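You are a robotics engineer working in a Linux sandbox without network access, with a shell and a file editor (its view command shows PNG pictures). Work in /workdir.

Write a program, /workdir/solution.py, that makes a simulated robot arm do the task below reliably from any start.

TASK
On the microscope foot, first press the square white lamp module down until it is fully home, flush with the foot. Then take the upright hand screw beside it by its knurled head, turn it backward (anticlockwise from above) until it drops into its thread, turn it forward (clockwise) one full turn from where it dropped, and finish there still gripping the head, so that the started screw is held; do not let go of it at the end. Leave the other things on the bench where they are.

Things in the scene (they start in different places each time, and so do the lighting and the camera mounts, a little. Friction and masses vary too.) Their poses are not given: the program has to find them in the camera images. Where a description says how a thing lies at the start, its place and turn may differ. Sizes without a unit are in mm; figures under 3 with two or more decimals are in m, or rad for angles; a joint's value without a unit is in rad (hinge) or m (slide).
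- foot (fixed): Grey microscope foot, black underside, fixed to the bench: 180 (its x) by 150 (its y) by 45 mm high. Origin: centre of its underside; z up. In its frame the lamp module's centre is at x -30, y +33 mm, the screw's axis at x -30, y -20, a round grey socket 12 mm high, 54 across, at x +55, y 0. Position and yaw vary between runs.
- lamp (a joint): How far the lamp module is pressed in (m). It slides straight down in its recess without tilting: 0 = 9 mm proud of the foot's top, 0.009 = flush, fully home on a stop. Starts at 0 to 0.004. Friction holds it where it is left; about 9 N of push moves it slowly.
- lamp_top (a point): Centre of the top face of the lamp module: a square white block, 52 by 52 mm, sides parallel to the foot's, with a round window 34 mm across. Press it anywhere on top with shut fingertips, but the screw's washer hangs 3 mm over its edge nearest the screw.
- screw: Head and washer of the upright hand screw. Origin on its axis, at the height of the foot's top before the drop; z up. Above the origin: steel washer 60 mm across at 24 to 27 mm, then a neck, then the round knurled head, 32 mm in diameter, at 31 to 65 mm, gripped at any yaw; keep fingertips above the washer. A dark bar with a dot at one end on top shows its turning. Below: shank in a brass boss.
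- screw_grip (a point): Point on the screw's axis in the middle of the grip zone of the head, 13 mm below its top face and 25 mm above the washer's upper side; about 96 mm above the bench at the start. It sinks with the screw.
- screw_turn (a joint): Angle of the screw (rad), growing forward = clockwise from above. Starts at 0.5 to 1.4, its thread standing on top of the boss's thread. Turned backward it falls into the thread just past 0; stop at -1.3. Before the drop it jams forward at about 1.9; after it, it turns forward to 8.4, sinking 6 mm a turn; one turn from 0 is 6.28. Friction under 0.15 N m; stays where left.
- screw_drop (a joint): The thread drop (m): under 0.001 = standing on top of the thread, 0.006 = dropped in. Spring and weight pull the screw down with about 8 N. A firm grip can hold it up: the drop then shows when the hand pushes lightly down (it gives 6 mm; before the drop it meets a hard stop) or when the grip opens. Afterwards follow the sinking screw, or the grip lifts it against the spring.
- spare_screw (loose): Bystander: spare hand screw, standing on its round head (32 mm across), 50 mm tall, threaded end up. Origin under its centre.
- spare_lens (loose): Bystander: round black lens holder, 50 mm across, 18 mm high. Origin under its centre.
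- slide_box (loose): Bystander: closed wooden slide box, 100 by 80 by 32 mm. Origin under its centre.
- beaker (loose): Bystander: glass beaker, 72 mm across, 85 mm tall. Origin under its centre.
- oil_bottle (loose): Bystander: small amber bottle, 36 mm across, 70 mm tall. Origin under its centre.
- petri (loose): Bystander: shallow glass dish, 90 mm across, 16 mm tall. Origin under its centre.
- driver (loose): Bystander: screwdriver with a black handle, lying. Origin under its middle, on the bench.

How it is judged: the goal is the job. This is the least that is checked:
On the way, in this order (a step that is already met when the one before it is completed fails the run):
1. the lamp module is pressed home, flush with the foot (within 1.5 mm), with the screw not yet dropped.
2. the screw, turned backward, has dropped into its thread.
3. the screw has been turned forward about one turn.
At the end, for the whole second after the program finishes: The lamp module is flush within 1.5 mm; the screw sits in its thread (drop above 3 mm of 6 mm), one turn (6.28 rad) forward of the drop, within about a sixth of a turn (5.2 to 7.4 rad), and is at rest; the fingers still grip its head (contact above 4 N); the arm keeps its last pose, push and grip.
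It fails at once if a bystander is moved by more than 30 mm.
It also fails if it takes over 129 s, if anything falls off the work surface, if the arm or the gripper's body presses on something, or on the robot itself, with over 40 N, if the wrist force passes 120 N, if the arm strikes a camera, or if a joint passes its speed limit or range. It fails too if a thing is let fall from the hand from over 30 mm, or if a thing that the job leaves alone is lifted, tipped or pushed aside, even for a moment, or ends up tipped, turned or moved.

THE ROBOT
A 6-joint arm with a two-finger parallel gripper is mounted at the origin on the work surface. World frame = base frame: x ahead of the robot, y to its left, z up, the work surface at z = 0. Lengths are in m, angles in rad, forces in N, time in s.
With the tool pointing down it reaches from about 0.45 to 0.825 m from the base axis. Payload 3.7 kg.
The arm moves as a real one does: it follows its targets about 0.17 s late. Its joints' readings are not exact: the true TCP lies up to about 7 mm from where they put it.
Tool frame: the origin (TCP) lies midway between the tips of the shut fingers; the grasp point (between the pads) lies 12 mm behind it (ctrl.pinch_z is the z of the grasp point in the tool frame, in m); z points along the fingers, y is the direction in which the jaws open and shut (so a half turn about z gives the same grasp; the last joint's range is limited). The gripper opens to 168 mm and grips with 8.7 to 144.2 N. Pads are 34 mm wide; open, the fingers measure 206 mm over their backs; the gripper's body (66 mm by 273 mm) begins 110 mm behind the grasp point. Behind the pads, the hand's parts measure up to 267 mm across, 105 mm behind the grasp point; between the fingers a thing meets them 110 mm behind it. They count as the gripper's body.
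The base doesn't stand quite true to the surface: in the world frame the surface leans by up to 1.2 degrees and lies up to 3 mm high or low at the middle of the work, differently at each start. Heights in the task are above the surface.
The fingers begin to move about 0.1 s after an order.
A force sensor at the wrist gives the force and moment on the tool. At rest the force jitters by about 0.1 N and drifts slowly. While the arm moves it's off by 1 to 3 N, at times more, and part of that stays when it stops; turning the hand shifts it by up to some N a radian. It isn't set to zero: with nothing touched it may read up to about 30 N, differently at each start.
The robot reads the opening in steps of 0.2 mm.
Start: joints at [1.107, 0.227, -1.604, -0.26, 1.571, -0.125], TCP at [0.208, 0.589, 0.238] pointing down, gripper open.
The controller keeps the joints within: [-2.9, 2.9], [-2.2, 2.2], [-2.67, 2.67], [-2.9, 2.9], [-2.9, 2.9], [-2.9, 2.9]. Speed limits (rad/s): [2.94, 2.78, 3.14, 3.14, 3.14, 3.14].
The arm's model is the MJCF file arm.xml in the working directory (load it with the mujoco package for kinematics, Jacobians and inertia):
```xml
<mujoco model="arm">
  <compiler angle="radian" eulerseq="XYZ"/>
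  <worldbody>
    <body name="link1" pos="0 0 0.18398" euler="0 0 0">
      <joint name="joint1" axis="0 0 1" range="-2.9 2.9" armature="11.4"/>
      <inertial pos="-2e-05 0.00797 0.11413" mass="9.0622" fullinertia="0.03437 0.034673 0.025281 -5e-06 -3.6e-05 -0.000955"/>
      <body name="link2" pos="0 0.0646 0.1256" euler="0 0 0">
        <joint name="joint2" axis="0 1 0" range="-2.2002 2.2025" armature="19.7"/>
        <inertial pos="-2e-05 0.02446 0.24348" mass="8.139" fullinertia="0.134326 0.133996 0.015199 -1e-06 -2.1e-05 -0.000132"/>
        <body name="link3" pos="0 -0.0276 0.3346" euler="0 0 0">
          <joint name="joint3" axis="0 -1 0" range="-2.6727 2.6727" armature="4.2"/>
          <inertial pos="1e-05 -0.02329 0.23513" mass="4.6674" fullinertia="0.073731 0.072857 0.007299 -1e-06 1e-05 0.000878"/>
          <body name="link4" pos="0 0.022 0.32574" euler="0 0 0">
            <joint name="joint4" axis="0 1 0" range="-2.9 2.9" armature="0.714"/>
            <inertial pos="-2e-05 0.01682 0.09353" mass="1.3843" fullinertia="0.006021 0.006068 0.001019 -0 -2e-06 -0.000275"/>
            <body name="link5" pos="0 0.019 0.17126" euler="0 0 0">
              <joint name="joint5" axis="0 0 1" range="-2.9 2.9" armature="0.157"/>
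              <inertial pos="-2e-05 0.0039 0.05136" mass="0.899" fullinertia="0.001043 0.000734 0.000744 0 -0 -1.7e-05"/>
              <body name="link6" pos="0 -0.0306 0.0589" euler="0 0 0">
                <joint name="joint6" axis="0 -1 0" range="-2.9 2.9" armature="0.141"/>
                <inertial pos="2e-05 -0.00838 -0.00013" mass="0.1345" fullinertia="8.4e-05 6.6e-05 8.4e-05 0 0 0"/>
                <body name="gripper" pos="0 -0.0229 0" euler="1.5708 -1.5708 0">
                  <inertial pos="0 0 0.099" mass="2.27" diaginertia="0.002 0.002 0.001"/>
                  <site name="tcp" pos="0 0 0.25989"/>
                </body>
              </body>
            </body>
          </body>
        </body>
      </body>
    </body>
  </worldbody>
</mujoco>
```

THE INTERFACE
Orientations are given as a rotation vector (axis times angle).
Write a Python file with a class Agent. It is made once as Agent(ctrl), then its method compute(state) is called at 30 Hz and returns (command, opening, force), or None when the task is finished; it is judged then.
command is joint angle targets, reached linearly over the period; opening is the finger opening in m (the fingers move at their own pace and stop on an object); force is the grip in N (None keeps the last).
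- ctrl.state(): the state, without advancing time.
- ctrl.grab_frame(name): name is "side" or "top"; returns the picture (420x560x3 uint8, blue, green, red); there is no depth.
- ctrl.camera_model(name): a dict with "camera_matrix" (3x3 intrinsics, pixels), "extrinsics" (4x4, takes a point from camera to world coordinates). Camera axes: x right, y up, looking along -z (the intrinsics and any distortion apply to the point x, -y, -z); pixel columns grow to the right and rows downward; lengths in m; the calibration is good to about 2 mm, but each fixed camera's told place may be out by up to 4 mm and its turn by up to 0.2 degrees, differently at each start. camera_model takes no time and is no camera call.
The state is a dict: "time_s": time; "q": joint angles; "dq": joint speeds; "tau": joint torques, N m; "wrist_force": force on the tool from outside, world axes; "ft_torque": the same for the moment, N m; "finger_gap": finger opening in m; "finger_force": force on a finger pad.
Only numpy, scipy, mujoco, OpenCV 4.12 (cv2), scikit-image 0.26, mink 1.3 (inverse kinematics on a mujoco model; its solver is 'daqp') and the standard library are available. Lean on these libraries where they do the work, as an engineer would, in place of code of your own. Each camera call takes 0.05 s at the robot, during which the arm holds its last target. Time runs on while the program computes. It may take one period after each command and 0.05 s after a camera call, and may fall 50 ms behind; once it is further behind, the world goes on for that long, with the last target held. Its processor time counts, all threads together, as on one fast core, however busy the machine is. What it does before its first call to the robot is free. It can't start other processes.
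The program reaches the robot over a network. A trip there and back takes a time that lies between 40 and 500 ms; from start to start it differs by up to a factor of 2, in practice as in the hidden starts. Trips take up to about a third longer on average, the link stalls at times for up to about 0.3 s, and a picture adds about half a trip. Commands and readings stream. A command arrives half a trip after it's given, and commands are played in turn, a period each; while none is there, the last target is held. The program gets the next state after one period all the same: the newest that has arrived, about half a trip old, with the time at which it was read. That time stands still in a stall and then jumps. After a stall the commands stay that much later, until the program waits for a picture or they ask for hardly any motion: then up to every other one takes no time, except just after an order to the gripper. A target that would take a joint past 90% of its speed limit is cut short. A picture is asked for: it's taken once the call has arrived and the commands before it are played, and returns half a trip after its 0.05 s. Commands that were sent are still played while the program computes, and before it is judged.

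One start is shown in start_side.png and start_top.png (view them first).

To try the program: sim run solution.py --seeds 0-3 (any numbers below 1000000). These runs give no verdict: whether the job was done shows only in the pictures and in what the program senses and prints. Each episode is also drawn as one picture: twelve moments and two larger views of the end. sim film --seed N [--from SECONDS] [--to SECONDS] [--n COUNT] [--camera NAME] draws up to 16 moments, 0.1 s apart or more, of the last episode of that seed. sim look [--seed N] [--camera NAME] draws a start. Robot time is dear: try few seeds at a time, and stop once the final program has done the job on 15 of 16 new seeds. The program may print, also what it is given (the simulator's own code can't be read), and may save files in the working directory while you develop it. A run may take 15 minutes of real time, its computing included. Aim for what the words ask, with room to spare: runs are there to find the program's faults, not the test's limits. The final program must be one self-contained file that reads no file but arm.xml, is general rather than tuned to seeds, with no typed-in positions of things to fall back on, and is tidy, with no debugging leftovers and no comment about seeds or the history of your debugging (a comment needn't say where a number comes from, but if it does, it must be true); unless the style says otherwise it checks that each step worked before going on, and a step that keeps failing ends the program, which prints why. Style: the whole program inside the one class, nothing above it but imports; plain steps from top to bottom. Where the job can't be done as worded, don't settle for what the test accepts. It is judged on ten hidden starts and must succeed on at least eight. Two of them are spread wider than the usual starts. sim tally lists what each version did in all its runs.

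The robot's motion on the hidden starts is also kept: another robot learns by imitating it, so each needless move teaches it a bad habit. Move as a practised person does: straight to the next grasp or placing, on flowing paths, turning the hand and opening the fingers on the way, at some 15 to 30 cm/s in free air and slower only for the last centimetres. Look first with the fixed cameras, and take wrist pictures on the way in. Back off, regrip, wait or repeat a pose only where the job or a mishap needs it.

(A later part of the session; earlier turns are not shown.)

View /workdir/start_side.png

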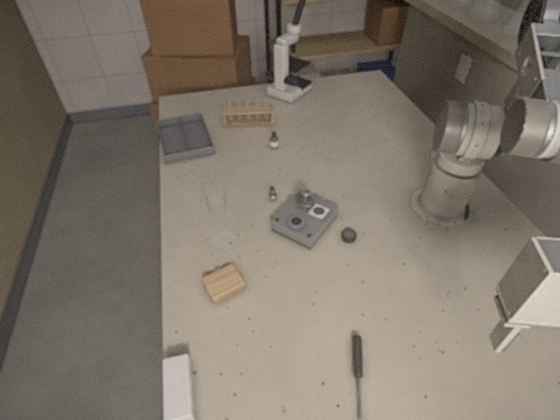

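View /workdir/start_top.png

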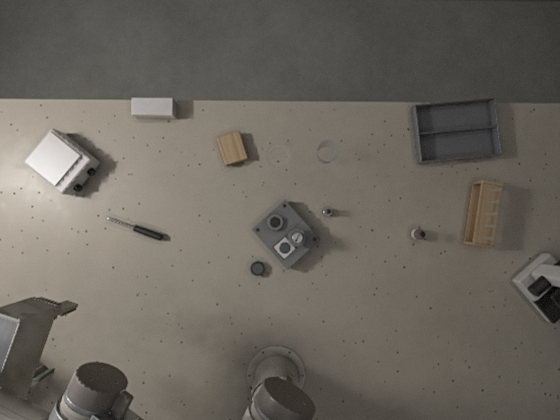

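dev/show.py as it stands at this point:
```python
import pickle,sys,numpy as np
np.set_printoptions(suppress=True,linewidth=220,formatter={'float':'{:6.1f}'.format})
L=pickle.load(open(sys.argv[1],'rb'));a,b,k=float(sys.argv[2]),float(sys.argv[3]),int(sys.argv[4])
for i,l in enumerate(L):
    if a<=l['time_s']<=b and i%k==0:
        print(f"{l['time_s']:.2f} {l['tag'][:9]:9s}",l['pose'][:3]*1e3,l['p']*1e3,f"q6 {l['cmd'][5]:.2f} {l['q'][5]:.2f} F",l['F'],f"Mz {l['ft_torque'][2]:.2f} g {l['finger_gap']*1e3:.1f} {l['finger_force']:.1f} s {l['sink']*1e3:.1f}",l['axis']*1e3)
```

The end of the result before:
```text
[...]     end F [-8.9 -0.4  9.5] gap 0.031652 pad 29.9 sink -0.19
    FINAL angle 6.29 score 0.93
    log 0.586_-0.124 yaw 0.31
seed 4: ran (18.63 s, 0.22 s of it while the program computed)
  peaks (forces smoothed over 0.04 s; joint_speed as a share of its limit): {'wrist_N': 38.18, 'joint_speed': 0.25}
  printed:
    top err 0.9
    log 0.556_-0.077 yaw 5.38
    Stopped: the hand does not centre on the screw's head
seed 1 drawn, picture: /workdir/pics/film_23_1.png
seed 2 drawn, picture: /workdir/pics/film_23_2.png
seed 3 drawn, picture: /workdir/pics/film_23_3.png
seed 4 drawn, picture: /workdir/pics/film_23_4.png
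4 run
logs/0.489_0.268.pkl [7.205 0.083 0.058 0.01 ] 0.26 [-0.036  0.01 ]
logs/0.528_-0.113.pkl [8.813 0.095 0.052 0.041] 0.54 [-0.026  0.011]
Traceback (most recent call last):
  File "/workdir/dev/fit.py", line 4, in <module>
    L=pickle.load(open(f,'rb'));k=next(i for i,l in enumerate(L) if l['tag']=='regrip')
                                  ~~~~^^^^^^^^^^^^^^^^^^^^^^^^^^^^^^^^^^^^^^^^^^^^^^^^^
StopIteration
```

```bash
cd /workdir; python dev/show.py logs/0.578_-0.119.pkl 3 30 6;echo; python dev/show.py logs/0.556_-0.077.pkl 11 17 4; echo;  python dev/show.py logs/0.586_-0.124.pkl 11 21 4
```

```text
3.07 reach_lam [ 500.7  336.8  213.6] [ 369.4  491.4  227.3] q6 -0.66 -0.38 F [  -0.3    0.1   -0.1] Mz -0.10 g 17.6 0.0 s 0.0 [   0.0    0.0    0.0]
3.27 reach_lam [ 527.8  285.8  209.3] [ 410.8  453.2  223.8] q6 -0.74 -0.46 F [  -0.6    0.1   -0.3] Mz -0.09 g 0.4 0.0 s 0.0 [   0.0    0.0    0.0]
3.43 reach_lam [ 549.9  232.3  204.7] [ 442.7  418.3  220.7] q6 -0.82 -0.52 F [  -0.4    1.2    0.0] Mz -0.08 g 0.4 0.0 s 0.0 [   0.0    0.0    0.0]
3.62 reach_lam [ 566.7  177.1  199.8] [ 476.2  374.8  217.0] q6 -0.90 -0.60 F [   0.1   -1.4   -0.3] Mz -0.10 g 0.4 0.0 s 0.0 [   0.0    0.0    0.0]
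3.84 reach_lam [ 578.0  120.5  194.3] [ 507.4  325.4  212.8] q6 -0.98 -0.68 F [  -0.3    0.2    0.8] Mz -0.08 g 0.4 0.0 s 0.0 [   0.0    0.0    0.0]
4.06 reach_lam [ 583.8   63.1  187.9] [ 535.4  269.4  208.2] q6 -1.07 -0.76 F [   1.1   -0.4   -1.6] Mz -0.08 g 0.4 0.0 s 0.0 [   0.0    0.0    0.0]
4.24 reach_lam [ 583.9    5.7  180.0] [ 554.4  219.9  203.9] q6 -1.15 -0.84 F [   0.5   -0.6   -0.1] Mz -0.08 g 0.4 0.0 s 0.0 [   0.0    0.0    0.0]
4.46 reach_lam [ 578.5  -50.4  166.9] [ 571.0  159.6  198.4] q6 -1.23 -0.93 F [  -0.1    0.8    0.6] Mz -0.08 g 0.4 0.0 s 0.0 [   0.0    0.0    0.0]
4.66 reach_lam [ 575.8  -67.1  119.2] [ 580.6  102.7  192.8] q6 -1.25 -1.01 F [   0.4    0.1    0.7] Mz -0.08 g 0.4 0.0 s 0.0 [   0.0    0.0    0.0]
4.87 reach_lam [ 575.8  -67.1   79.1] [ 584.7   42.8  185.8] q6 -1.25 -1.09 F [  -0.1   -0.2   -0.3] Mz -0.08 g 0.4 0.0 s 0.0 [   0.0    0.0    0.0]
4.98 reach_lam [ 575.8  -67.1   59.1] [ 584.5    9.3  181.6] q6 -1.25 -1.14 F [   0.1   -0.5   -1.9] Mz -0.08 g 0.4 0.0 s 0.0 [   0.0    0.0    0.0]
5.25 press_lam [ 575.8  -67.1   55.9] [ 579.9  -60.8  160.2] q6 -1.25 -1.24 F [   0.8   -1.5    2.6] Mz -0.08 g 0.4 0.0 s 0.0 [   0.0    0.0    0.0]
5.47 press_lam [ 575.8  -67.1   54.5] [ 576.2  -69.5  106.0] q6 -1.25 -1.25 F [  -0.2    0.6   -1.3] Mz -0.08 g 0.4 0.0 s 0.0 [   0.0    0.0    0.0]
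5.67 press_lam [ 575.8  -67.1   53.1] [ 575.0  -69.2   71.2] q6 -1.25 -1.25 F [   0.7   -0.4   -0.9] Mz -0.08 g 0.4 0.0 s 0.0 [   0.0    0.0    0.0]
5.84 press_lam [ 575.8  -67.1   51.7] [ 575.0  -69.0   58.3] q6 -1.25 -1.25 F [  -0.3    0.0    0.3] Mz -0.08 g 0.4 0.0 s 0.0 [   0.0    0.0    0.0]
6.06 press_lam [ 575.8  -67.1   50.8] [ 576.6  -67.9   57.3] q6 -1.25 -1.25 F [   0.0   -0.0    0.8] Mz -0.08 g 0.4 0.0 s 0.0 [   0.0    0.0    0.0]
6.27 press_lam [ 575.8  -67.1   50.3] [ 576.1  -67.3   54.7] q6 -1.25 -1.25 F [   0.3   -0.6   -0.0] Mz -0.08 g 0.4 0.0 s 0.0 [   0.0    0.0    0.0]
6.46 press_lam [ 575.8  -67.1   48.9] [ 575.9  -67.1   52.8] q6 -1.25 -1.25 F [  -0.3    0.1    0.2] Mz -0.09 g 0.4 0.0 s 0.0 [   0.0    0.0    0.0]
6.66 press_lam [ 575.8  -67.1   47.5] [ 575.8  -67.1   51.4] q6 -1.25 -1.25 F [  -0.2   -0.0    0.1] Mz -0.07 g 0.4 0.0 s 0.0 [   0.0    0.0    0.0]
6.83 press_lam [ 575.8  -67.1   46.1] [ 575.8  -67.1   50.7] q6 -1.25 -1.25 F [   0.0    0.1    0.2] Mz -0.08 g 0.4 0.0 s 0.0 [   0.0    0.0    0.0]
7.02 press_lam [ 575.8  -67.1   45.5] [ 575.9  -67.1   50.2] q6 -1.25 -1.25 F [   0.1   -0.1    0.3] Mz -0.08 g 0.4 0.0 s 0.0 [   0.0    0.0    0.0]
7.27 press_lam [ 575.8  -67.1   44.1] [ 575.8  -67.1   48.3] q6 -1.25 -1.25 F [  -0.3   -0.0    0.3] Mz -0.09 g 0.4 0.0 s 0.0 [   0.0    0.0    0.0]
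7.45 press_lam [ 575.8  -67.1   43.1] [ 575.8  -67.1   47.3] q6 -1.25 -1.25 F [  -4.7    1.2    5.8] Mz -0.05 g 0.4 3.1 s 0.0 [   0.0    0.0    0.0]
7.66 press_lam [ 575.8  -67.1   43.0] [ 575.8  -67.1   46.1] q6 -1.25 -1.25 F [  -4.1    1.1    5.7] Mz -0.06 g 0.4 3.0 s 0.0 [   0.0    0.0    0.0]
7.84 press_lam [ 575.8  -67.1   43.0] [ 575.8  -67.0   45.5] q6 -1.25 -1.25 F [  -5.4    0.9    5.4] Mz -0.05 g 0.4 3.0 s 0.0 [   0.0    0.0    0.0]
8.06 press_lam [ 575.8  -67.1   43.0] [ 575.8  -67.0   44.0] q6 -1.25 -1.25 F [  -4.4    1.3    6.2] Mz -0.04 g 0.4 3.1 s 0.0 [   0.0    0.0    0.0]
8.25 press_lam [ 575.8  -67.1   42.4] [ 575.8  -67.0   43.2] q6 -1.25 -1.25 F [  -4.3    1.2    5.8] Mz -0.06 g 0.4 3.0 s 0.0 [   0.0    0.0    0.0]
8.46 press_lam [ 575.8  -67.1   42.1] [ 575.8  -67.0   43.1] q6 -1.25 -1.25 F [  -4.3    1.3    5.5] Mz -0.05 g 0.4 2.9 s 0.0 [   0.0    0.0    0.0]
8.63 press_lam [ 575.8  -67.1   42.1] [ 575.8  -67.0   43.1] q6 -1.25 -1.25 F [  -4.5    1.1    5.7] Mz -0.05 g 0.4 2.9 s 0.0 [   0.0    0.0    0.0]
8.87 press_lam [ 575.8  -67.1   41.9] [ 575.8  -67.0   42.8] q6 -1.25 -1.25 F [  -4.4    1.4    6.1] Mz -0.05 g 0.4 3.0 s 0.0 [   0.0    0.0    0.0]
9.07 press_lam [ 575.8  -67.1   41.5] [ 575.8  -67.0   42.3] q6 -1.25 -1.25 F [  -4.1    1.0    5.6] Mz -0.05 g 0.4 3.0 s 0.0 [   0.0    0.0    0.0]
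9.27 press_lam [ 575.8  -67.1   41.3] [ 575.8  -67.0   42.2] q6 -1.25 -1.25 F [  -4.2    1.3    5.7] Mz -0.05 g 0.4 2.9 s 0.0 [   0.0    0.0    0.0]
9.47 press_lam [ 575.8  -67.1   41.2] [ 575.8  -67.0   42.2] q6 -1.25 -1.25 F [  -4.4    1.4    5.6] Mz -0.05 g 0.4 2.9 s 0.0 [   0.0    0.0    0.0]
9.62 press_lam [ 575.8  -67.1   41.0] [ 575.8  -67.0   42.0] q6 -1.25 -1.25 F [  -4.5    1.2    5.6] Mz -0.06 g 0.4 3.0 s 0.0 [   0.0    0.0    0.0]
9.82 press_lam [ 575.8  -67.1   40.7] [ 575.8  -67.0   41.5] q6 -1.25 -1.25 F [  -4.5    1.3    5.4] Mz -0.05 g 0.4 3.0 s 0.0 [   0.0    0.0    0.0]
10.03 press_lam [ 575.8  -67.1   40.4] [ 575.8  -67.0   41.3] q6 -1.25 -1.25 F [  -4.4    1.3    5.9] Mz -0.06 g 0.4 2.9 s 0.0 [   0.0    0.0    0.0]
10.27 press_lam [ 575.8  -67.1   40.3] [ 575.8  -67.0   41.2] q6 -1.25 -1.25 F [  -4.3    1.2    5.4] Mz -0.05 g 0.4 2.9 s 0.0 [   0.0    0.0    0.0]
10.46 press_lam [ 575.8  -67.1   40.1] [ 575.8  -67.0   41.0] q6 -1.25 -1.25 F [  -4.5    0.5    5.6] Mz -0.05 g 0.4 3.0 s 0.0 [   0.0    0.0    0.0]
10.66 press_lam [ 575.8  -67.1   39.8] [ 575.8  -67.0   40.6] q6 -1.25 -1.25 F [  -4.2    0.9    5.4] Mz -0.05 g 0.4 3.0 s 0.0 [   0.0    0.0    0.0]
10.87 press_lam [ 575.8  -67.1   39.5] [ 575.8  -67.0   40.4] q6 -1.25 -1.25 F [  -4.4    0.8    5.3] Mz -0.05 g 0.4 2.9 s 0.0 [   0.0    0.0    0.0]
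11.07 press_lam [ 575.8  -67.1   39.4] [ 575.8  -67.0   40.3] q6 -1.25 -1.25 F [  -5.1    0.7    6.3] Mz -0.04 g 0.4 3.3 s 0.0 [   0.0    0.0    0.0]
11.26 press_lam [ 575.8  -67.1   39.3] [ 575.9  -67.0   40.2] q6 -1.25 -1.25 F [  -9.7    1.7   12.9] Mz 0.04 g 0.4 6.6 s 0.0 [   0.0    0.0    0.0]
11.47 reach_scr [ 575.8  -67.1   39.8] [ 575.9  -67.0   40.1] q6 -1.25 -1.25 F [ -16.3    1.9   20.6] Mz 0.15 g 0.4 10.5 s 0.0 [   0.0    0.0    0.0]
11.67 reach_scr [ 575.8  -67.1   54.8] [ 576.0  -67.0   40.1] q6 -1.25 -1.25 F [ -19.8    2.2   25.0] Mz 0.22 g 0.4 12.6 s 0.0 [   0.0    0.0    0.0]
11.86 reach_scr [ 575.6  -67.5   85.5] [ 576.0  -67.0   40.1] q6 -1.25 -1.25 F [ -23.5    2.8   30.0] Mz 0.28 g 0.4 15.1 s 0.0 [   0.0    0.0    0.0]
11.99 reach_scr [ 572.8  -72.3  116.8] [ 576.0  -67.0   40.1] q6 -1.21 -1.25 F [ -24.9    3.0   31.6] Mz 0.30 g 0.4 15.9 s 0.0 [   0.0    0.0    0.0]
12.26 reach_scr [ 558.3  -96.2  129.3] [ 574.3  -66.5   41.9] q6 -1.02 -1.25 F [   0.3   -0.5   -1.5] Mz -0.08 g 0.4 0.0 s 0.0 [   0.0    0.0    0.0]
12.44 reach_scr [ 543.2 -118.4  116.5] [ 574.2  -66.5   58.2] q6 -0.83 -1.25 F [   1.0   -0.1   -1.1] Mz -0.08 g 0.4 0.0 s 0.0 [   0.0    0.0    0.0]
12.62 reach_scr [ 541.9 -120.2   89.2] [ 575.5  -67.0   88.1] q6 -0.82 -1.25 F [  -0.1   -1.0    0.6] Mz -0.08 g 0.6 0.0 s 0.0 [   0.0    0.0    0.0]
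12.84 reach_scr [ 541.9 -120.2   80.4] [ 571.3  -75.2  120.3] q6 -0.82 -1.17 F [   0.6    3.8    0.4] Mz -0.05 g 28.8 0.0 s 0.0 [   0.0    0.0    0.0]
13.07 take_head [ 541.9 -120.2   80.4] [ 555.4 -103.2  130.0] q6 -0.82 -0.96 F [  -0.3   -0.3   -0.6] Mz -0.06 g 63.7 0.0 s 0.0 [   0.0    0.0    0.0]
13.18 take_head [ 541.9 -120.2   80.4] [ 548.2 -115.5  122.4] q6 -0.82 -0.87 F [  -0.3   -1.3   -1.0] Mz -0.08 g 69.5 0.0 s 0.0 [   0.0    0.0    0.0]
13.46 take_head [ 541.9 -120.2   80.4] [ 542.1 -119.4   86.8] q6 -0.82 -0.82 F [   0.1    0.1   -0.7] Mz -0.04 g 70.1 0.0 s 0.0 [   0.0    0.0    0.0]
13.62 take_head [ 541.9 -120.2   80.4] [ 542.2 -119.5   81.4] q6 -0.82 -0.82 F [   0.3    0.0    0.4] Mz -0.05 g 63.7 0.0 s 0.0 [   0.0    0.0    0.0]
13.86 take_head [ 542.2 -118.5   80.4] [ 543.0 -118.6   81.7] q6 -0.82 -0.82 F [ -13.9   13.1   14.6] Mz -0.08 g 32.2 8.9 s 0.0 [ 541.8 -118.6    0.6]
14.03 take_head [ 542.4 -118.0   80.4] [ 542.9 -118.4   81.5] q6 -0.81 -0.82 F [  -9.9   12.3   15.4] Mz -0.14 g 32.0 8.9 s 0.0 [ 541.8 -118.3    0.7]
14.27 take_head [ 542.5 -118.0   80.4] [ 542.9 -118.4   81.5] q6 -0.81 -0.82 F [  -9.8   12.3   15.3] Mz -0.15 g 32.0 8.8 s 0.0 [ 541.8 -118.3    0.7]
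14.46 take_head [ 542.5 -117.9   80.4] [ 542.9 -118.2   81.5] q6 -0.81 -0.82 F [  -9.7   10.4   13.8] Mz -0.14 g 32.0 8.8 s 0.0 [ 541.8 -118.3    0.8]
14.66 take_head [ 542.5 -117.8   80.4] [ 542.8 -117.9   81.5] q6 -0.81 -0.81 F [  -7.9    5.7   10.6] Mz -0.11 g 31.8 8.8 s 0.0 [ 541.8 -118.2    0.8]
14.86 take_head [ 542.5 -117.8   80.4] [ 542.8 -117.9   81.5] q6 -0.81 -0.81 F [  -8.3    5.3   10.3] Mz -0.10 g 31.8 8.8 s 0.0 [ 541.8 -118.1    0.8]
15.07 take_head [ 542.5 -117.8   80.4] [ 542.8 -117.9   81.5] q6 -0.81 -0.81 F [  -8.1    5.0   10.4] Mz -0.10 g 31.8 8.7 s 0.0 [ 541.8 -118.1    0.8]
15.25 take_head [ 542.5 -117.7   80.4] [ 542.8 -117.9   81.5] q6 -0.81 -0.81 F [  -7.9    4.8    9.9] Mz -0.10 g 31.8 8.7 s 0.0 [ 541.8 -118.1    0.8]
15.45 take_head [ 542.5 -117.7   80.4] [ 542.8 -117.8   81.5] q6 -0.81 -0.81 F [  -7.8    4.5   10.1] Mz -0.09 g 31.8 8.7 s 0.0 [ 541.8 -118.1    0.8]
15.63 take_head [ 542.5 -117.7   80.4] [ 542.8 -117.8   81.5] q6 -0.81 -0.81 F [  -8.0    4.7    9.9] Mz -0.09 g 31.8 8.7 s 0.0 [ 541.8 -118.0    0.8]
15.87 take_head [ 542.5 -117.7   80.4] [ 542.8 -117.8   81.5] q6 -0.81 -0.81 F [  -8.0    4.8    9.9] Mz -0.09 g 31.8 8.7 s 0.0 [ 541.8 -118.0    0.8]
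16.07 take_head [ 542.5 -117.7   80.4] [ 542.8 -117.8   81.5] q6 -0.81 -0.81 F [  -7.9    4.4    9.9] Mz -0.09 g 31.8 8.7 s 0.0 [ 541.8 -118.0    0.8]
16.26 take_head [ 542.5 -117.7   80.4] [ 542.8 -117.8   81.5] q6 -0.81 -0.81 F [  -7.8    4.4    9.5] Mz -0.10 g 31.8 8.7 s 0.0 [ 541.8 -118.0    0.8]
16.45 take_head [ 542.5 -117.7   80.4] [ 542.8 -117.8   81.5] q6 -0.81 -0.81 F [  -7.9    4.2    9.8] Mz -0.10 g 31.8 8.7 s 0.0 [ 541.8 -118.0    0.8]
16.66 take_head [ 542.5 -117.7   80.4] [ 542.8 -117.8   81.5] q6 -0.81 -0.81 F [  -7.5    4.4    9.7] Mz -0.09 g 31.8 8.7 s 0.0 [ 541.8 -118.0    0.8]
16.79 take_head [ 542.5 -117.7   80.4] [ 542.8 -117.8   81.5] q6 -0.81 -0.81 F [  -7.6    4.2    9.7] Mz -0.08 g 31.8 8.7 s 0.0 [ 541.8 -118.0    0.8]
17.07 take_head [ 542.5 -117.6   80.4] [ 542.8 -117.8   81.5] q6 -0.81 -0.81 F [  -7.8    4.4    9.5] Mz -0.09 g 31.8 8.7 s 0.0 [ 541.8 -118.0    0.8]
17.19 take_head [ 542.5 -117.6   80.4] [ 542.8 -117.8   81.5] q6 -0.81 -0.81 F [  -7.8    4.1    9.8] Mz -0.09 g 31.8 8.7 s 0.0 [ 541.8 -118.0    0.8]
17.40 take_head [ 542.5 -117.6   80.4] [ 542.8 -117.8   81.5] q6 -0.81 -0.81 F [  -8.0    4.2    9.5] Mz -0.09 g 31.8 8.7 s 0.0 [ 541.8 -118.0    0.8]
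17.67 take_head [ 542.5 -117.6   80.4] [ 542.8 -117.8   81.5] q6 -0.81 -0.81 F [  -7.8    4.0    9.5] Mz -0.09 g 31.8 8.7 s 0.0 [ 541.8 -118.0    0.8]
17.81 take_head [ 542.5 -117.6   80.4] [ 542.8 -117.8   81.5] q6 -0.81 -0.81 F [  -7.8    4.1    9.7] Mz -0.09 g 31.8 8.7 s 0.0 [ 541.8 -118.0    0.8]
18.06 take_head [ 542.5 -117.6   80.4] [ 542.8 -117.8   81.5] q6 -0.81 -0.81 F [  -8.0    4.3    9.5] Mz -0.08 g 31.8 8.7 s 0.0 [ 541.8 -118.0    0.8]
18.21 take_head [ 542.5 -117.6   80.4] [ 542.8 -117.8   81.5] q6 -0.81 -0.81 F [  -7.9    4.0    9.6] Mz -0.10 g 31.8 8.7 s 0.0 [ 541.8 -118.0    0.8]
18.43 take_head [ 542.5 -117.6   80.4] [ 542.8 -117.8   81.5] q6 -0.81 -0.81 F [  -7.8    4.1    9.8] Mz -0.08 g 31.8 8.7 s 0.0 [ 541.8 -118.0    0.8]
18.63 take_head [ 542.5 -117.6   80.4] [ 542.8 -117.8   81.5] q6 -0.81 -0.81 F [  -7.6    4.2    9.6] Mz -0.08 g 31.8 8.7 s 0.0 [ 541.8 -118.0    0.8]

11.05 take_head [ 522.0  -65.3   84.9] [ 541.7  -51.5  133.8] q6 -0.94 -0.91 F [  -1.1    0.9    0.9] Mz -0.21 g 63.7 0.0 s 0.0 [   0.0    0.0    0.0]
11.18 take_head [ 522.0  -65.3   84.9] [ 529.7  -62.1  126.4] q6 -0.94 -0.93 F [  -0.9   -1.7   -0.4] Mz -0.21 g 69.7 0.0 s 0.0 [   0.0    0.0    0.0]
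11.31 take_head [ 522.0  -65.3   84.9] [ 525.0  -65.1  109.5] q6 -0.94 -0.94 F [   0.2    0.2   -1.4] Mz -0.21 g 70.1 0.0 s 0.0 [   0.0    0.0    0.0]
11.44 take_head [ 522.0  -65.3   84.9] [ 522.0  -64.8   92.5] q6 -0.94 -0.94 F [   0.5    0.8   -1.2] Mz -0.21 g 70.1 0.0 s 0.0 [   0.0    0.0    0.0]
11.54 take_head [ 522.0  -65.3   84.9] [ 521.9  -64.7   87.1] q6 -0.94 -0.94 F [  -0.1    0.3   -0.3] Mz -0.21 g 70.1 0.0 s 0.0 [   0.0    0.0    0.0]
11.70 take_head [ 522.0  -65.3   84.9] [ 522.6  -65.0   86.1] q6 -0.94 -0.94 F [   0.4    0.0    0.6] Mz -0.20 g 56.7 0.0 s 0.0 [   0.0    0.0    0.0]
11.83 take_head [ 522.0  -65.3   84.9] [ 522.8  -65.2   86.2] q6 -0.94 -0.94 F [   0.2   -0.2    0.4] Mz -0.20 g 36.5 0.0 s 0.0 [   0.0    0.0    0.0]
11.97 take_head [ 522.4  -64.2   84.9] [ 522.6  -64.4   85.8] q6 -0.94 -0.94 F [  -6.8    6.3   10.1] Mz -0.20 g 31.8 8.7 s 0.0 [ 522.0  -64.5    0.5]
12.12 take_head [ 522.4  -64.2   84.9] [ 522.6  -64.4   85.8] q6 -0.94 -0.94 F [  -7.0    6.4   10.3] Mz -0.20 g 31.8 8.7 s 0.0 [ 522.0  -64.5    0.5]
12.23 take_head [ 522.4  -64.1   84.9] [ 522.6  -64.4   85.8] q6 -0.94 -0.94 F [  -7.1    6.4   10.2] Mz -0.20 g 31.8 8.7 s 0.0 [ 522.0  -64.5    0.5]
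12.37 take_head [ 522.4  -64.1   84.9] [ 522.6  -64.4   85.8] q6 -0.94 -0.94 F [  -6.9    6.2   10.4] Mz -0.21 g 31.8 8.7 s 0.0 [ 522.0  -64.4    0.5]
12.52 take_head [ 522.4  -64.1   84.9] [ 522.6  -64.2   85.8] q6 -0.94 -0.94 F [  -6.6    4.6   10.5] Mz -0.21 g 31.8 8.7 s 0.0 [ 522.0  -64.4    0.5]
12.63 take_head [ 522.4  -64.1   84.9] [ 522.7  -64.1   85.8] q6 -0.94 -0.94 F [  -6.4    3.4   10.8] Mz -0.19 g 31.8 8.7 s 0.0 [ 522.0  -64.4    0.5]
12.78 take_head [ 522.4  -64.1   84.9] [ 522.7  -64.1   85.8] q6 -0.94 -0.94 F [  -6.4    3.3   10.6] Mz -0.20 g 31.8 8.7 s 0.0 [ 522.0  -64.4    0.5]
12.90 take_head [ 522.4  -64.1   84.9] [ 522.7  -64.1   85.8] q6 -0.94 -0.94 F [  -6.4    3.3   10.7] Mz -0.20 g 31.8 8.7 s 0.0 [ 522.0  -64.4    0.5]
13.05 take_head [ 522.4  -64.0   84.9] [ 522.7  -64.1   85.8] q6 -0.94 -0.94 F [  -6.6    3.3   10.9] Mz -0.19 g 31.8 8.7 s 0.0 [ 522.0  -64.4    0.5]
13.16 take_head [ 522.4  -64.0   84.9] [ 522.7  -64.1   85.8] q6 -0.94 -0.94 F [  -6.3    3.3   10.6] Mz -0.19 g 31.8 8.7 s 0.0 [ 522.0  -64.4    0.6]
13.32 take_head [ 522.4  -64.0   84.9] [ 522.7  -64.1   85.8] q6 -0.94 -0.94 F [  -6.4    3.5   11.0] Mz -0.20 g 31.8 8.7 s 0.0 [ 522.0  -64.4    0.6]
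13.43 take_head [ 522.4  -64.0   84.9] [ 522.7  -64.1   85.8] q6 -0.94 -0.94 F [  -6.4    3.4   10.4] Mz -0.19 g 31.8 8.7 s 0.0 [ 522.0  -64.4    0.6]
13.57 take_head [ 522.4  -64.0   84.9] [ 522.7  -64.1   85.8] q6 -0.94 -0.94 F [  -6.2    3.0   10.5] Mz -0.20 g 31.8 8.7 s 0.0 [ 522.0  -64.4    0.6]
13.72 take_head [ 522.4  -64.0   84.9] [ 522.7  -64.1   85.8] q6 -0.94 -0.94 F [  -6.4    2.9   10.6] Mz -0.20 g 31.8 8.7 s 0.0 [ 522.0  -64.3    0.6]
13.82 take_head [ 522.4  -64.0   84.9] [ 522.6  -64.1   85.8] q6 -0.94 -0.94 F [  -6.4    3.0   10.3] Mz -0.20 g 31.8 8.7 s 0.0 [ 522.0  -64.3    0.6]
13.98 take_head [ 522.4  -64.0   84.9] [ 522.6  -64.1   85.8] q6 -0.94 -0.94 F [  -6.4    2.8   10.7] Mz -0.20 g 31.8 8.7 s 0.0 [ 522.0  -64.3    0.6]
14.11 take_head [ 522.4  -64.0   84.9] [ 522.6  -64.1   85.8] q6 -0.94 -0.94 F [  -6.3    2.9   10.2] Mz -0.20 g 31.8 8.7 s 0.0 [ 522.0  -64.3    0.6]
14.22 take_head [ 522.4  -64.0   84.9] [ 522.6  -64.1   85.8] q6 -0.94 -0.94 F [  -6.1    2.9   10.4] Mz -0.20 g 31.8 8.7 s 0.0 [ 522.0  -64.3    0.6]
14.37 take_head [ 522.4  -64.0   84.9] [ 522.6  -64.1   85.8] q6 -0.94 -0.94 F [  -6.1    2.8   10.6] Mz -0.20 g 31.8 8.7 s 0.0 [ 522.0  -64.3    0.6]
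14.51 take_head [ 522.4  -64.0   84.9] [ 522.6  -64.1   85.8] q6 -0.94 -0.94 F [  -6.2    2.7   10.5] Mz -0.20 g 31.8 8.7 s 0.0 [ 522.0  -64.3    0.6]
14.64 take_head [ 522.4  -64.0   84.9] [ 522.6  -64.1   85.8] q6 -0.94 -0.94 F [  -6.3    3.1   10.3] Mz -0.19 g 31.8 8.7 s 0.0 [ 522.0  -64.3    0.6]
14.78 take_head [ 522.4  -64.0   84.9] [ 522.6  -64.1   85.8] q6 -0.94 -0.94 F [  -6.2    2.8   10.4] Mz -0.20 g 31.8 8.7 s 0.0 [ 522.0  -64.3    0.6]
14.92 take_head [ 522.4  -64.0   84.9] [ 522.6  -64.1   85.8] q6 -0.94 -0.94 F [  -6.2    2.8   10.5] Mz -0.20 g 31.8 8.7 s 0.0 [ 522.0  -64.3    0.6]
15.05 take_head [ 522.4  -64.0   84.9] [ 522.6  -64.1   85.8] q6 -0.94 -0.94 F [  -6.1    2.6   10.2] Mz -0.19 g 31.8 8.7 s 0.0 [ 522.0  -64.3    0.6]
15.18 take_head [ 522.4  -64.0   84.9] [ 522.6  -64.1   85.8] q6 -0.94 -0.94 F [  -6.5    2.6   10.5] Mz -0.20 g 31.8 8.7 s 0.0 [ 522.0  -64.3    0.6]
15.29 take_head [ 522.4  -64.0   84.9] [ 522.6  -64.1   85.8] q6 -0.94 -0.94 F [  -6.3    2.9   10.3] Mz -0.19 g 31.8 8.7 s 0.0 [ 522.0  -64.3    0.6]
15.43 take_head [ 522.4  -64.0   84.9] [ 522.6  -64.1   85.8] q6 -0.94 -0.94 F [  -6.3    2.7   10.4] Mz -0.21 g 31.8 8.7 s 0.0 [ 522.0  -64.3    0.6]
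15.55 take_head [ 522.4  -64.0   84.9] [ 522.6  -64.1   85.8] q6 -0.94 -0.94 F [  -6.3    2.8   10.5] Mz -0.21 g 31.8 8.7 s 0.0 [ 522.0  -64.3    0.6]
15.68 take_head [ 522.4  -64.0   84.9] [ 522.6  -64.1   85.8] q6 -0.94 -0.94 F [  -6.1    2.7   10.5] Mz -0.19 g 31.8 8.7 s 0.0 [ 522.0  -64.3    0.6]
15.82 take_head [ 522.4  -64.0   84.9] [ 522.6  -64.1   85.8] q6 -0.94 -0.94 F [  -6.2    2.7   10.2] Mz -0.19 g 31.8 8.7 s 0.0 [ 522.0  -64.3    0.6]
15.98 take_head [ 522.4  -64.0   84.9] [ 522.6  -64.1   85.8] q6 -0.94 -0.94 F [  -6.1    2.8   10.5] Mz -0.19 g 31.8 8.7 s 0.0 [ 522.0  -64.3    0.6]
16.12 take_head [ 522.4  -64.0   84.9] [ 522.7  -64.1   85.8] q6 -0.94 -0.94 F [  -6.1    2.8   10.5] Mz -0.20 g 31.8 8.7 s 0.0 [ 522.0  -64.3    0.6]
16.24 take_head [ 522.4  -64.0   84.9] [ 522.6  -64.1   85.8] q6 -0.94 -0.94 F [  -6.4    2.9   10.5] Mz -0.20 g 31.8 8.7 s 0.0 [ 522.0  -64.3    0.6]
16.38 take_head [ 522.4  -64.0   84.9] [ 522.6  -64.1   85.8] q6 -0.94 -0.94 F [  -6.3    2.8   10.5] Mz -0.20 g 31.8 8.7 s 0.0 [ 522.0  -64.3    0.6]
16.51 take_head [ 522.4  -64.0   84.9] [ 522.6  -64.1   85.8] q6 -0.94 -0.94 F [  -6.4    2.8   10.4] Mz -0.21 g 31.8 8.7 s 0.0 [ 522.0  -64.3    0.6]
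16.64 take_head [ 522.4  -64.0   84.9] [ 522.6  -64.1   85.8] q6 -0.94 -0.94 F [  -6.1    2.6   10.5] Mz -0.20 g 31.8 8.7 s 0.0 [ 522.0  -64.3    0.6]
16.78 take_head [ 522.4  -64.0   84.9] [ 522.6  -64.1   85.8] q6 -0.94 -0.94 F [  -6.1    2.8   10.5] Mz -0.20 g 31.8 8.7 s 0.0 [ 522.0  -64.3    0.6]

11.08 press_lam [ 544.3  -92.7   37.7] [ 544.5  -92.7   38.7] q6 -0.62 -0.62 F [  -3.7    1.2    5.5] Mz 0.07 g 0.4 2.9 s 0.0 [   0.0    0.0    0.0]
11.22 press_lam [ 544.3  -92.7   37.6] [ 544.5  -92.7   38.6] q6 -0.62 -0.62 F [  -4.1    1.1    5.5] Mz 0.07 g 0.4 2.9 s 0.0 [   0.0    0.0    0.0]
11.38 press_lam [ 544.3  -92.7   37.5] [ 544.5  -92.7   38.4] q6 -0.62 -0.62 F [  -4.0    1.2    5.6] Mz 0.08 g 0.4 2.9 s 0.0 [   0.0    0.0    0.0]
11.53 press_lam [ 544.3  -92.7   37.3] [ 544.5  -92.7   38.2] q6 -0.62 -0.62 F [  -5.3    1.4    7.5] Mz 0.07 g 0.4 3.9 s 0.0 [   0.0    0.0    0.0]
11.63 press_lam [ 544.3  -92.7   37.2] [ 544.5  -92.7   38.1] q6 -0.62 -0.62 F [  -8.8    2.2   11.7] Mz 0.08 g 0.4 6.0 s 0.0 [   0.0    0.0    0.0]
11.75 press_lam [ 544.3  -92.7   37.1] [ 544.5  -92.7   38.1] q6 -0.62 -0.62 F [  -9.5    2.2   12.1] Mz 0.09 g 0.4 6.3 s 0.0 [   0.0    0.0    0.0]
11.91 press_lam [ 544.3  -92.7   37.1] [ 544.5  -92.7   38.1] q6 -0.62 -0.62 F [ -10.3    1.9   13.1] Mz 0.08 g 0.4 6.8 s 0.0 [   0.0    0.0    0.0]
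12.03 press_lam [ 544.3  -92.7   37.1] [ 544.5  -92.7   38.1] q6 -0.62 -0.62 F [ -12.4    2.2   15.8] Mz 0.08 g 0.4 8.1 s 0.0 [   0.0    0.0    0.0]
12.15 reach_scr [ 544.3  -92.7   38.7] [ 544.6  -92.7   38.0] q6 -0.62 -0.62 F [ -16.9    3.4   21.7] Mz 0.07 g 0.4 11.0 s 0.0 [   0.0    0.0    0.0]
12.28 reach_scr [ 544.3  -92.7   48.7] [ 544.6  -92.7   38.0] q6 -0.62 -0.62 F [ -20.2    4.2   25.8] Mz 0.07 g 0.4 13.2 s 0.0 [   0.0    0.0    0.0]
12.44 reach_scr [ 544.3  -92.8   67.4] [ 544.6  -92.7   37.9] q6 -0.62 -0.62 F [ -21.6    4.7   27.6] Mz 0.07 g 0.4 14.0 s 0.0 [   0.0    0.0    0.0]
12.57 reach_scr [ 544.6  -93.3   88.7] [ 544.6  -92.7   37.9] q6 -0.63 -0.62 F [ -22.0    4.9   28.3] Mz 0.06 g 0.4 14.3 s 0.0 [   0.0    0.0    0.0]
12.72 reach_scr [ 545.7  -96.2  109.8] [ 544.6  -92.7   37.9] q6 -0.66 -0.62 F [ -22.6    5.0   28.4] Mz 0.05 g 0.4 14.5 s 0.0 [   0.0    0.0    0.0]
12.81 reach_scr [ 550.6 -109.7  124.5] [ 544.6  -92.7   37.9] q6 -0.81 -0.62 F [ -22.5    5.1   28.6] Mz 0.07 g 0.4 14.6 s 0.0 [   0.0    0.0    0.0]
12.91 reach_scr [ 557.1 -129.6  127.0] [ 543.8  -92.5   38.3] q6 -1.02 -0.62 F [   1.2    0.2   -1.2] Mz -0.00 g 0.4 0.0 s 0.0 [   0.0    0.0    0.0]
13.12 reach_scr [ 562.4 -148.1  119.2] [ 542.6  -92.1   55.7] q6 -1.22 -0.62 F [  -0.4   -1.0   -0.6] Mz -0.01 g 0.4 0.0 s 0.0 [   0.0    0.0    0.0]
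13.24 reach_scr [ 563.6 -152.5   99.0] [ 543.8  -92.5   74.5] q6 -1.26 -0.62 F [  -0.8   -0.7   -0.6] Mz -0.01 g 0.4 0.0 s 0.0 [   0.0    0.0    0.0]
13.39 reach_scr [ 563.6 -152.7   84.5] [ 545.3  -93.8   99.2] q6 -1.26 -0.65 F [  -0.7    0.2    0.2] Mz -0.02 g 8.9 0.0 s 0.0 [   0.0    0.0    0.0]
13.53 reach_scr [ 563.6 -152.7   78.8] [ 549.5 -101.6  118.9] q6 -1.26 -0.74 F [  -0.2    0.2   -0.7] Mz -0.03 g 28.8 0.0 s 0.0 [   0.0    0.0    0.0]
13.66 take_head [ 563.6 -152.7   78.7] [ 555.9 -118.8  128.5] q6 -1.26 -0.92 F [   0.2    0.1    1.6] Mz -0.04 g 49.6 0.0 s 0.0 [   0.0    0.0    0.0]
13.79 take_head [ 563.6 -152.7   78.7] [ 559.9 -135.8  126.5] q6 -1.26 -1.09 F [   0.1   -0.7    1.6] Mz -0.05 g 67.4 0.0 s 0.0 [   0.0    0.0    0.0]
13.88 take_head [ 563.6 -152.7   78.7] [ 562.3 -144.3  121.4] q6 -1.26 -1.18 F [   0.1   -0.6    0.8] Mz -0.01 g 69.7 0.0 s 0.0 [   0.0    0.0    0.0]
14.03 take_head [ 563.6 -152.7   78.7] [ 564.6 -151.5  102.6] q6 -1.26 -1.25 F [  -0.7    1.0   -0.8] Mz -0.03 g 70.1 0.0 s 0.0 [   0.0    0.0    0.0]
14.16 take_head [ 563.6 -152.7   78.7] [ 563.4 -151.7   86.9] q6 -1.26 -1.26 F [   0.1    0.7   -0.9] Mz -0.03 g 70.1 0.0 s 0.0 [   0.0    0.0    0.0]
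14.29 take_head [ 563.6 -152.7   78.7] [ 563.4 -151.7   80.0] q6 -1.26 -1.26 F [   0.7    0.4   -0.5] Mz -0.05 g 69.9 0.0 s 0.0 [   0.0    0.0    0.0]
14.42 take_head [ 563.6 -152.7   78.7] [ 564.2 -152.3   80.0] q6 -1.26 -1.26 F [   0.2   -0.1    0.7] Mz -0.05 g 55.6 0.0 s 0.0 [   0.0    0.0    0.0]
14.55 take_head [ 563.1 -152.0   78.7] [ 564.3 -152.3   80.0] q6 -1.26 -1.26 F [ -13.6    9.1   13.4] Mz -0.04 g 38.6 8.2 s 0.0 [ 561.3 -150.3    0.3]
14.72 take_head [ 561.4 -150.0   78.7] [ 564.0 -152.1   79.8] q6 -1.26 -1.26 F [ -15.8    9.4   17.5] Mz -0.04 g 38.0 8.8 s 0.0 [ 561.2 -150.2    0.3]
14.83 take_head [ 561.3 -150.0   78.7] [ 564.0 -152.1   79.8] q6 -1.26 -1.26 F [ -16.0    9.2   17.4] Mz -0.03 g 38.0 8.8 s 0.0 [ 561.2 -150.2    0.3]
14.94 take_head [ 561.3 -150.0   78.7] [ 564.0 -152.1   79.8] q6 -1.26 -1.26 F [ -15.7    9.3   17.2] Mz -0.03 g 38.0 8.8 s 0.0 [ 561.1 -150.2    0.3]
15.07 take_head [ 561.3 -150.0   78.7] [ 564.0 -152.1   79.8] q6 -1.26 -1.26 F [ -15.7    9.0   17.3] Mz -0.04 g 38.0 8.8 s 0.0 [ 561.1 -150.2    0.3]
15.25 take_head [ 561.3 -150.0   78.7] [ 563.8 -152.0   79.6] q6 -1.26 -1.26 F [ -15.9   10.0   17.0] Mz -0.04 g 37.2 9.1 s 0.0 [ 561.1 -150.2    0.3]
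15.37 take_head [ 561.3 -150.0   78.7] [ 562.2 -150.6   78.8] q6 -1.26 -1.26 F [ -14.3   10.1   16.6] Mz -0.06 g 33.4 8.8 s 0.0 [ 561.1 -150.2    0.3]
15.53 turn_back [ 561.3 -149.9   78.6] [ 561.4 -149.8   79.0] q6 -1.26 -1.26 F [  -6.4    4.3    5.5] Mz -0.04 g 31.8 8.7 s -0.0 [ 561.1 -150.2    0.3]
15.62 turn_back [ 561.3 -149.9   78.6] [ 561.4 -149.8   79.0] q6 -1.28 -1.26 F [  -6.4    4.3    6.4] Mz -0.05 g 31.8 8.7 s -0.0 [ 561.1 -150.1    0.3]
15.75 turn_back [ 561.2 -149.8   78.7] [ 561.4 -149.8   79.0] q6 -1.30 -1.26 F [  -6.3    4.2    6.5] Mz -0.04 g 31.8 8.7 s -0.0 [ 561.0 -150.1    0.3]
15.89 turn_back [ 561.2 -149.8   78.7] [ 561.4 -149.8   79.0] q6 -1.34 -1.26 F [  -6.2    4.1    6.7] Mz -0.04 g 31.8 8.7 s -0.1 [ 561.0 -150.1    0.3]
16.04 turn_back [ 561.2 -149.7   78.8] [ 561.4 -149.8   79.0] q6 -1.39 -1.26 F [  -6.6    4.1    7.0] Mz -0.03 g 31.7 29.7 s -0.1 [ 561.0 -150.0    0.4]
16.19 turn_back [ 561.1 -149.7   78.8] [ 561.4 -149.8   79.0] q6 -1.46 -1.26 F [  -6.5    4.3    7.1] Mz -0.05 g 31.7 30.0 s -0.1 [ 561.0 -150.0    0.4]
16.27 turn_back [ 561.1 -149.7   78.9] [ 561.4 -149.8   79.0] q6 -1.53 -1.27 F [  -6.6    4.6    7.9] Mz -0.13 g 31.7 30.0 s -0.1 [ 560.9 -150.0    0.4]
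16.41 turn_back [ 561.0 -149.6   79.0] [ 561.4 -149.8   79.0] q6 -1.62 -1.28 F [  -8.0    4.7    8.3] Mz -0.15 g 31.7 30.0 s -0.1 [ 560.9 -150.1    0.5]
16.58 turn_back [ 560.8 -149.5   79.1] [ 561.3 -149.7   79.0] q6 -1.72 -1.32 F [  -8.4    5.9    8.1] Mz -0.15 g 31.7 30.0 s -0.0 [ 560.5 -150.4    1.0]
16.73 turn_back [ 560.2 -149.2   79.2] [ 561.2 -149.6   79.0] q6 -1.83 -1.37 F [  -9.2    5.4    8.9] Mz -0.18 g 31.7 30.0 s 0.0 [ 559.9 -151.1    1.9]
16.85 turn_back [ 559.5 -149.0   79.2] [ 561.1 -149.5   79.0] q6 -1.91 -1.42 F [ -11.4    7.1    9.3] Mz -0.20 g 31.7 30.0 s 0.0 [ 559.4 -151.7    2.7]
16.98 turn_back [ 559.0 -148.9   79.2] [ 561.0 -149.5   78.9] q6 -1.97 -1.49 F [ -13.3    7.9   10.4] Mz -0.19 g 31.7 30.0 s 0.1 [ 559.0 -152.1    3.3]
17.12 turn_back [ 558.7 -148.8   79.1] [ 560.7 -149.4   78.8] q6 -2.01 -1.58 F [ -15.2    8.0   11.6] Mz -0.23 g 31.7 30.0 s 0.2 [ 558.8 -152.3    3.5]
17.20 turn_back [ 558.5 -148.8   79.1] [ 560.6 -149.3   78.9] q6 -2.04 -1.63 F [ -15.8    8.8   11.9] Mz -0.25 g 31.7 30.0 s 0.3 [ 558.8 -152.4    3.6]
17.37 turn_back [ 558.4 -148.8   78.6] [ 560.0 -149.0   78.7] q6 -2.07 -1.76 F [ -10.1    5.5    4.9] Mz -0.24 g 31.7 30.0 s 0.8 [ 558.8 -152.4    3.6]
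17.49 turn_back [ 558.3 -148.8   78.0] [ 559.4 -148.8   78.6] q6 -2.11 -1.85 F [  -1.2    3.0   -5.9] Mz -0.07 g 31.7 30.0 s 1.4 [ 558.8 -152.4    3.6]
17.64 turn_back [ 558.2 -148.8   78.0] [ 558.9 -148.6   78.7] q6 -2.14 -1.93 F [   2.3    2.2   -7.2] Mz -0.07 g 31.7 30.0 s 1.5 [ 558.8 -152.4    3.7]
17.79 turn_back [ 558.1 -148.7   78.0] [ 558.6 -148.5   78.7] q6 -2.17 -1.98 F [   3.7    2.0   -7.5] Mz -0.09 g 31.7 30.0 s 1.5 [ 558.8 -152.3    3.7]
17.91 turn_back [ 557.9 -148.7   78.0] [ 558.5 -148.4   78.8] q6 -2.21 -2.02 F [   2.5    1.2   -8.1] Mz -0.10 g 31.7 30.0 s 1.5 [ 558.8 -152.3    3.7]
18.05 turn_back [ 557.8 -148.7   78.0] [ 558.4 -148.5   78.7] q6 -2.24 -2.05 F [   1.9    1.5   -7.9] Mz -0.10 g 31.7 30.0 s 1.6 [ 558.8 -152.3    3.8]
18.18 turn_back [ 557.7 -148.7   77.9] [ 558.3 -148.6   78.7] q6 -2.27 -2.09 F [   1.5    2.1   -7.8] Mz -0.10 g 31.7 30.0 s 1.7 [ 558.8 -152.3    3.8]
18.32 turn_back [ 557.5 -148.7   77.6] [ 558.2 -148.6   78.3] q6 -2.31 -2.12 F [   1.2    3.5   -7.1] Mz -0.09 g 31.7 30.0 s 2.0 [ 558.8 -152.3    3.8]
18.46 turn_back [ 557.5 -148.7   74.3] [ 558.1 -148.6   78.1] q6 -2.31 -2.15 F [   0.5    3.4   -7.9] Mz -0.09 g 31.7 30.0 s -3.7 [ 558.8 -152.3    3.8]
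18.59 turn_back [ 557.5 -148.7   73.6] [ 558.0 -148.6   78.0] q6 -2.31 -2.18 F [   0.7    3.4   -7.5] Mz -0.09 g 31.7 30.0 s -3.6 [ 558.8 -152.3    3.8]
18.70 turn_back [ 557.5 -148.6   73.6] [ 557.9 -148.6   77.9] q6 -2.31 -2.21 F [   0.1    3.7   -8.1] Mz -0.10 g 31.7 30.0 s -3.4 [ 558.8 -152.2    3.8]
18.82 turn_back [ 557.5 -148.6   73.6] [ 557.7 -148.6   77.8] q6 -2.31 -2.24 F [   0.8    2.8   -7.8] Mz -0.09 g 31.7 30.0 s -3.3 [ 558.8 -152.2    3.8]
18.98 turn_back [ 557.5 -148.6   73.6] [ 557.6 -148.6   77.6] q6 -2.31 -2.28 F [   0.2    2.7   -7.3] Mz -0.09 g 31.7 30.0 s -3.2 [ 558.8 -152.2    3.8]
19.10 turn_back [ 557.5 -148.6   73.6] [ 557.6 -148.7   77.4] q6 -2.31 -2.30 F [  -2.1    3.1   -7.1] Mz -0.10 g 31.7 30.0 s -2.8 [ 558.8 -152.2    3.8]
19.25 turn_forw [ 557.6 -148.6   73.6] [ 557.5 -148.6   74.5] q6 -2.30 -2.31 F [   0.8    2.9   -7.0] Mz -0.08 g 31.7 30.0 s 0.0 [ 558.8 -152.2    3.8]
19.35 turn_forw [ 557.8 -148.5   73.5] [ 557.8 -148.8   74.0] q6 -2.22 -2.31 F [  -6.2    4.1    5.3] Mz -0.12 g 31.7 30.0 s -0.0 [ 558.8 -152.2    3.8]
19.44 turn_forw [ 558.3 -148.4   73.4] [ 557.8 -148.9   74.1] q6 -2.09 -2.31 F [  -6.6    4.3    4.9] Mz -0.13 g 31.7 30.0 s -0.0 [ 558.8 -152.2    3.8]
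19.64 turn_forw [ 559.1 -148.4   73.2] [ 557.9 -148.9   74.1] q6 -1.90 -2.31 F [  -7.0    4.3    4.5] Mz -0.13 g 31.7 30.0 s -0.0 [ 558.8 -152.2    3.8]
19.77 turn_forw [ 560.0 -148.6   73.0] [ 557.9 -148.9   74.1] q6 -1.66 -2.31 F [  -6.8    4.2    4.2] Mz -0.12 g 31.7 30.0 s -0.0 [ 558.8 -152.2    3.8]
19.93 turn_forw [ 560.8 -149.0   72.8] [ 557.9 -148.9   74.1] q6 -1.42 -2.30 F [  -7.0    4.4    4.4] Mz -0.03 g 31.7 30.0 s -0.0 [ 558.8 -152.2    3.8]
20.06 turn_forw [ 561.5 -149.6   72.5] [ 557.9 -148.9   74.1] q6 -1.18 -2.27 F [  -4.5    5.6    1.7] Mz -0.02 g 31.7 30.0 s 0.0 [ 558.8 -152.2    3.8]
20.19 turn_forw [ 562.1 -150.3   72.3] [ 558.1 -148.8   74.0] q6 -0.94 -2.17 F [  -1.5    4.7    2.6] Mz 0.01 g 31.7 30.0 s 0.0 [ 558.8 -152.2    3.8]
20.32 turn_forw [ 562.4 -151.1   72.1] [ 558.7 -148.7   73.8] q6 -0.70 -2.01 F [  -1.9    5.5    2.1] Mz 0.00 g 31.7 30.0 s 0.0 [ 558.8 -152.3    3.8]
20.45 turn_forw [ 562.6 -152.0   71.9] [ 559.5 -148.8   73.7] q6 -0.46 -1.82 F [  -2.8    4.2    3.0] Mz -0.01 g 31.7 30.0 s -0.0 [ 558.8 -152.3    3.8]
20.59 turn_forw [ 562.5 -152.9   71.6] [ 560.4 -149.1   73.4] q6 -0.22 -1.57 F [  -3.3    5.6    3.6] Mz -0.01 g 31.7 30.0 s -0.0 [ 558.8 -152.3    3.7]
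20.73 turn_forw [ 562.2 -153.8   71.4] [ 561.2 -149.5   73.2] q6 0.01 -1.33 F [  -5.7    4.6    3.7] Mz -0.01 g 31.7 30.0 s -0.0 [ 558.8 -152.3    3.7]
20.85 turn_forw [ 561.8 -154.6   71.2] [ 561.9 -150.0   73.0] q6 0.25 -1.11 F [  -3.1    2.2    3.6] Mz -0.01 g 31.7 30.0 s -0.1 [ 558.8 -152.3    3.8]
20.98 turn_forw [ 561.2 -155.3   70.9] [ 562.4 -150.7   72.8] q6 0.49 -0.87 F [  -3.0    2.1    2.5] Mz 0.01 g 31.7 30.0 s -0.0 [ 558.8 -152.3    3.8]
```

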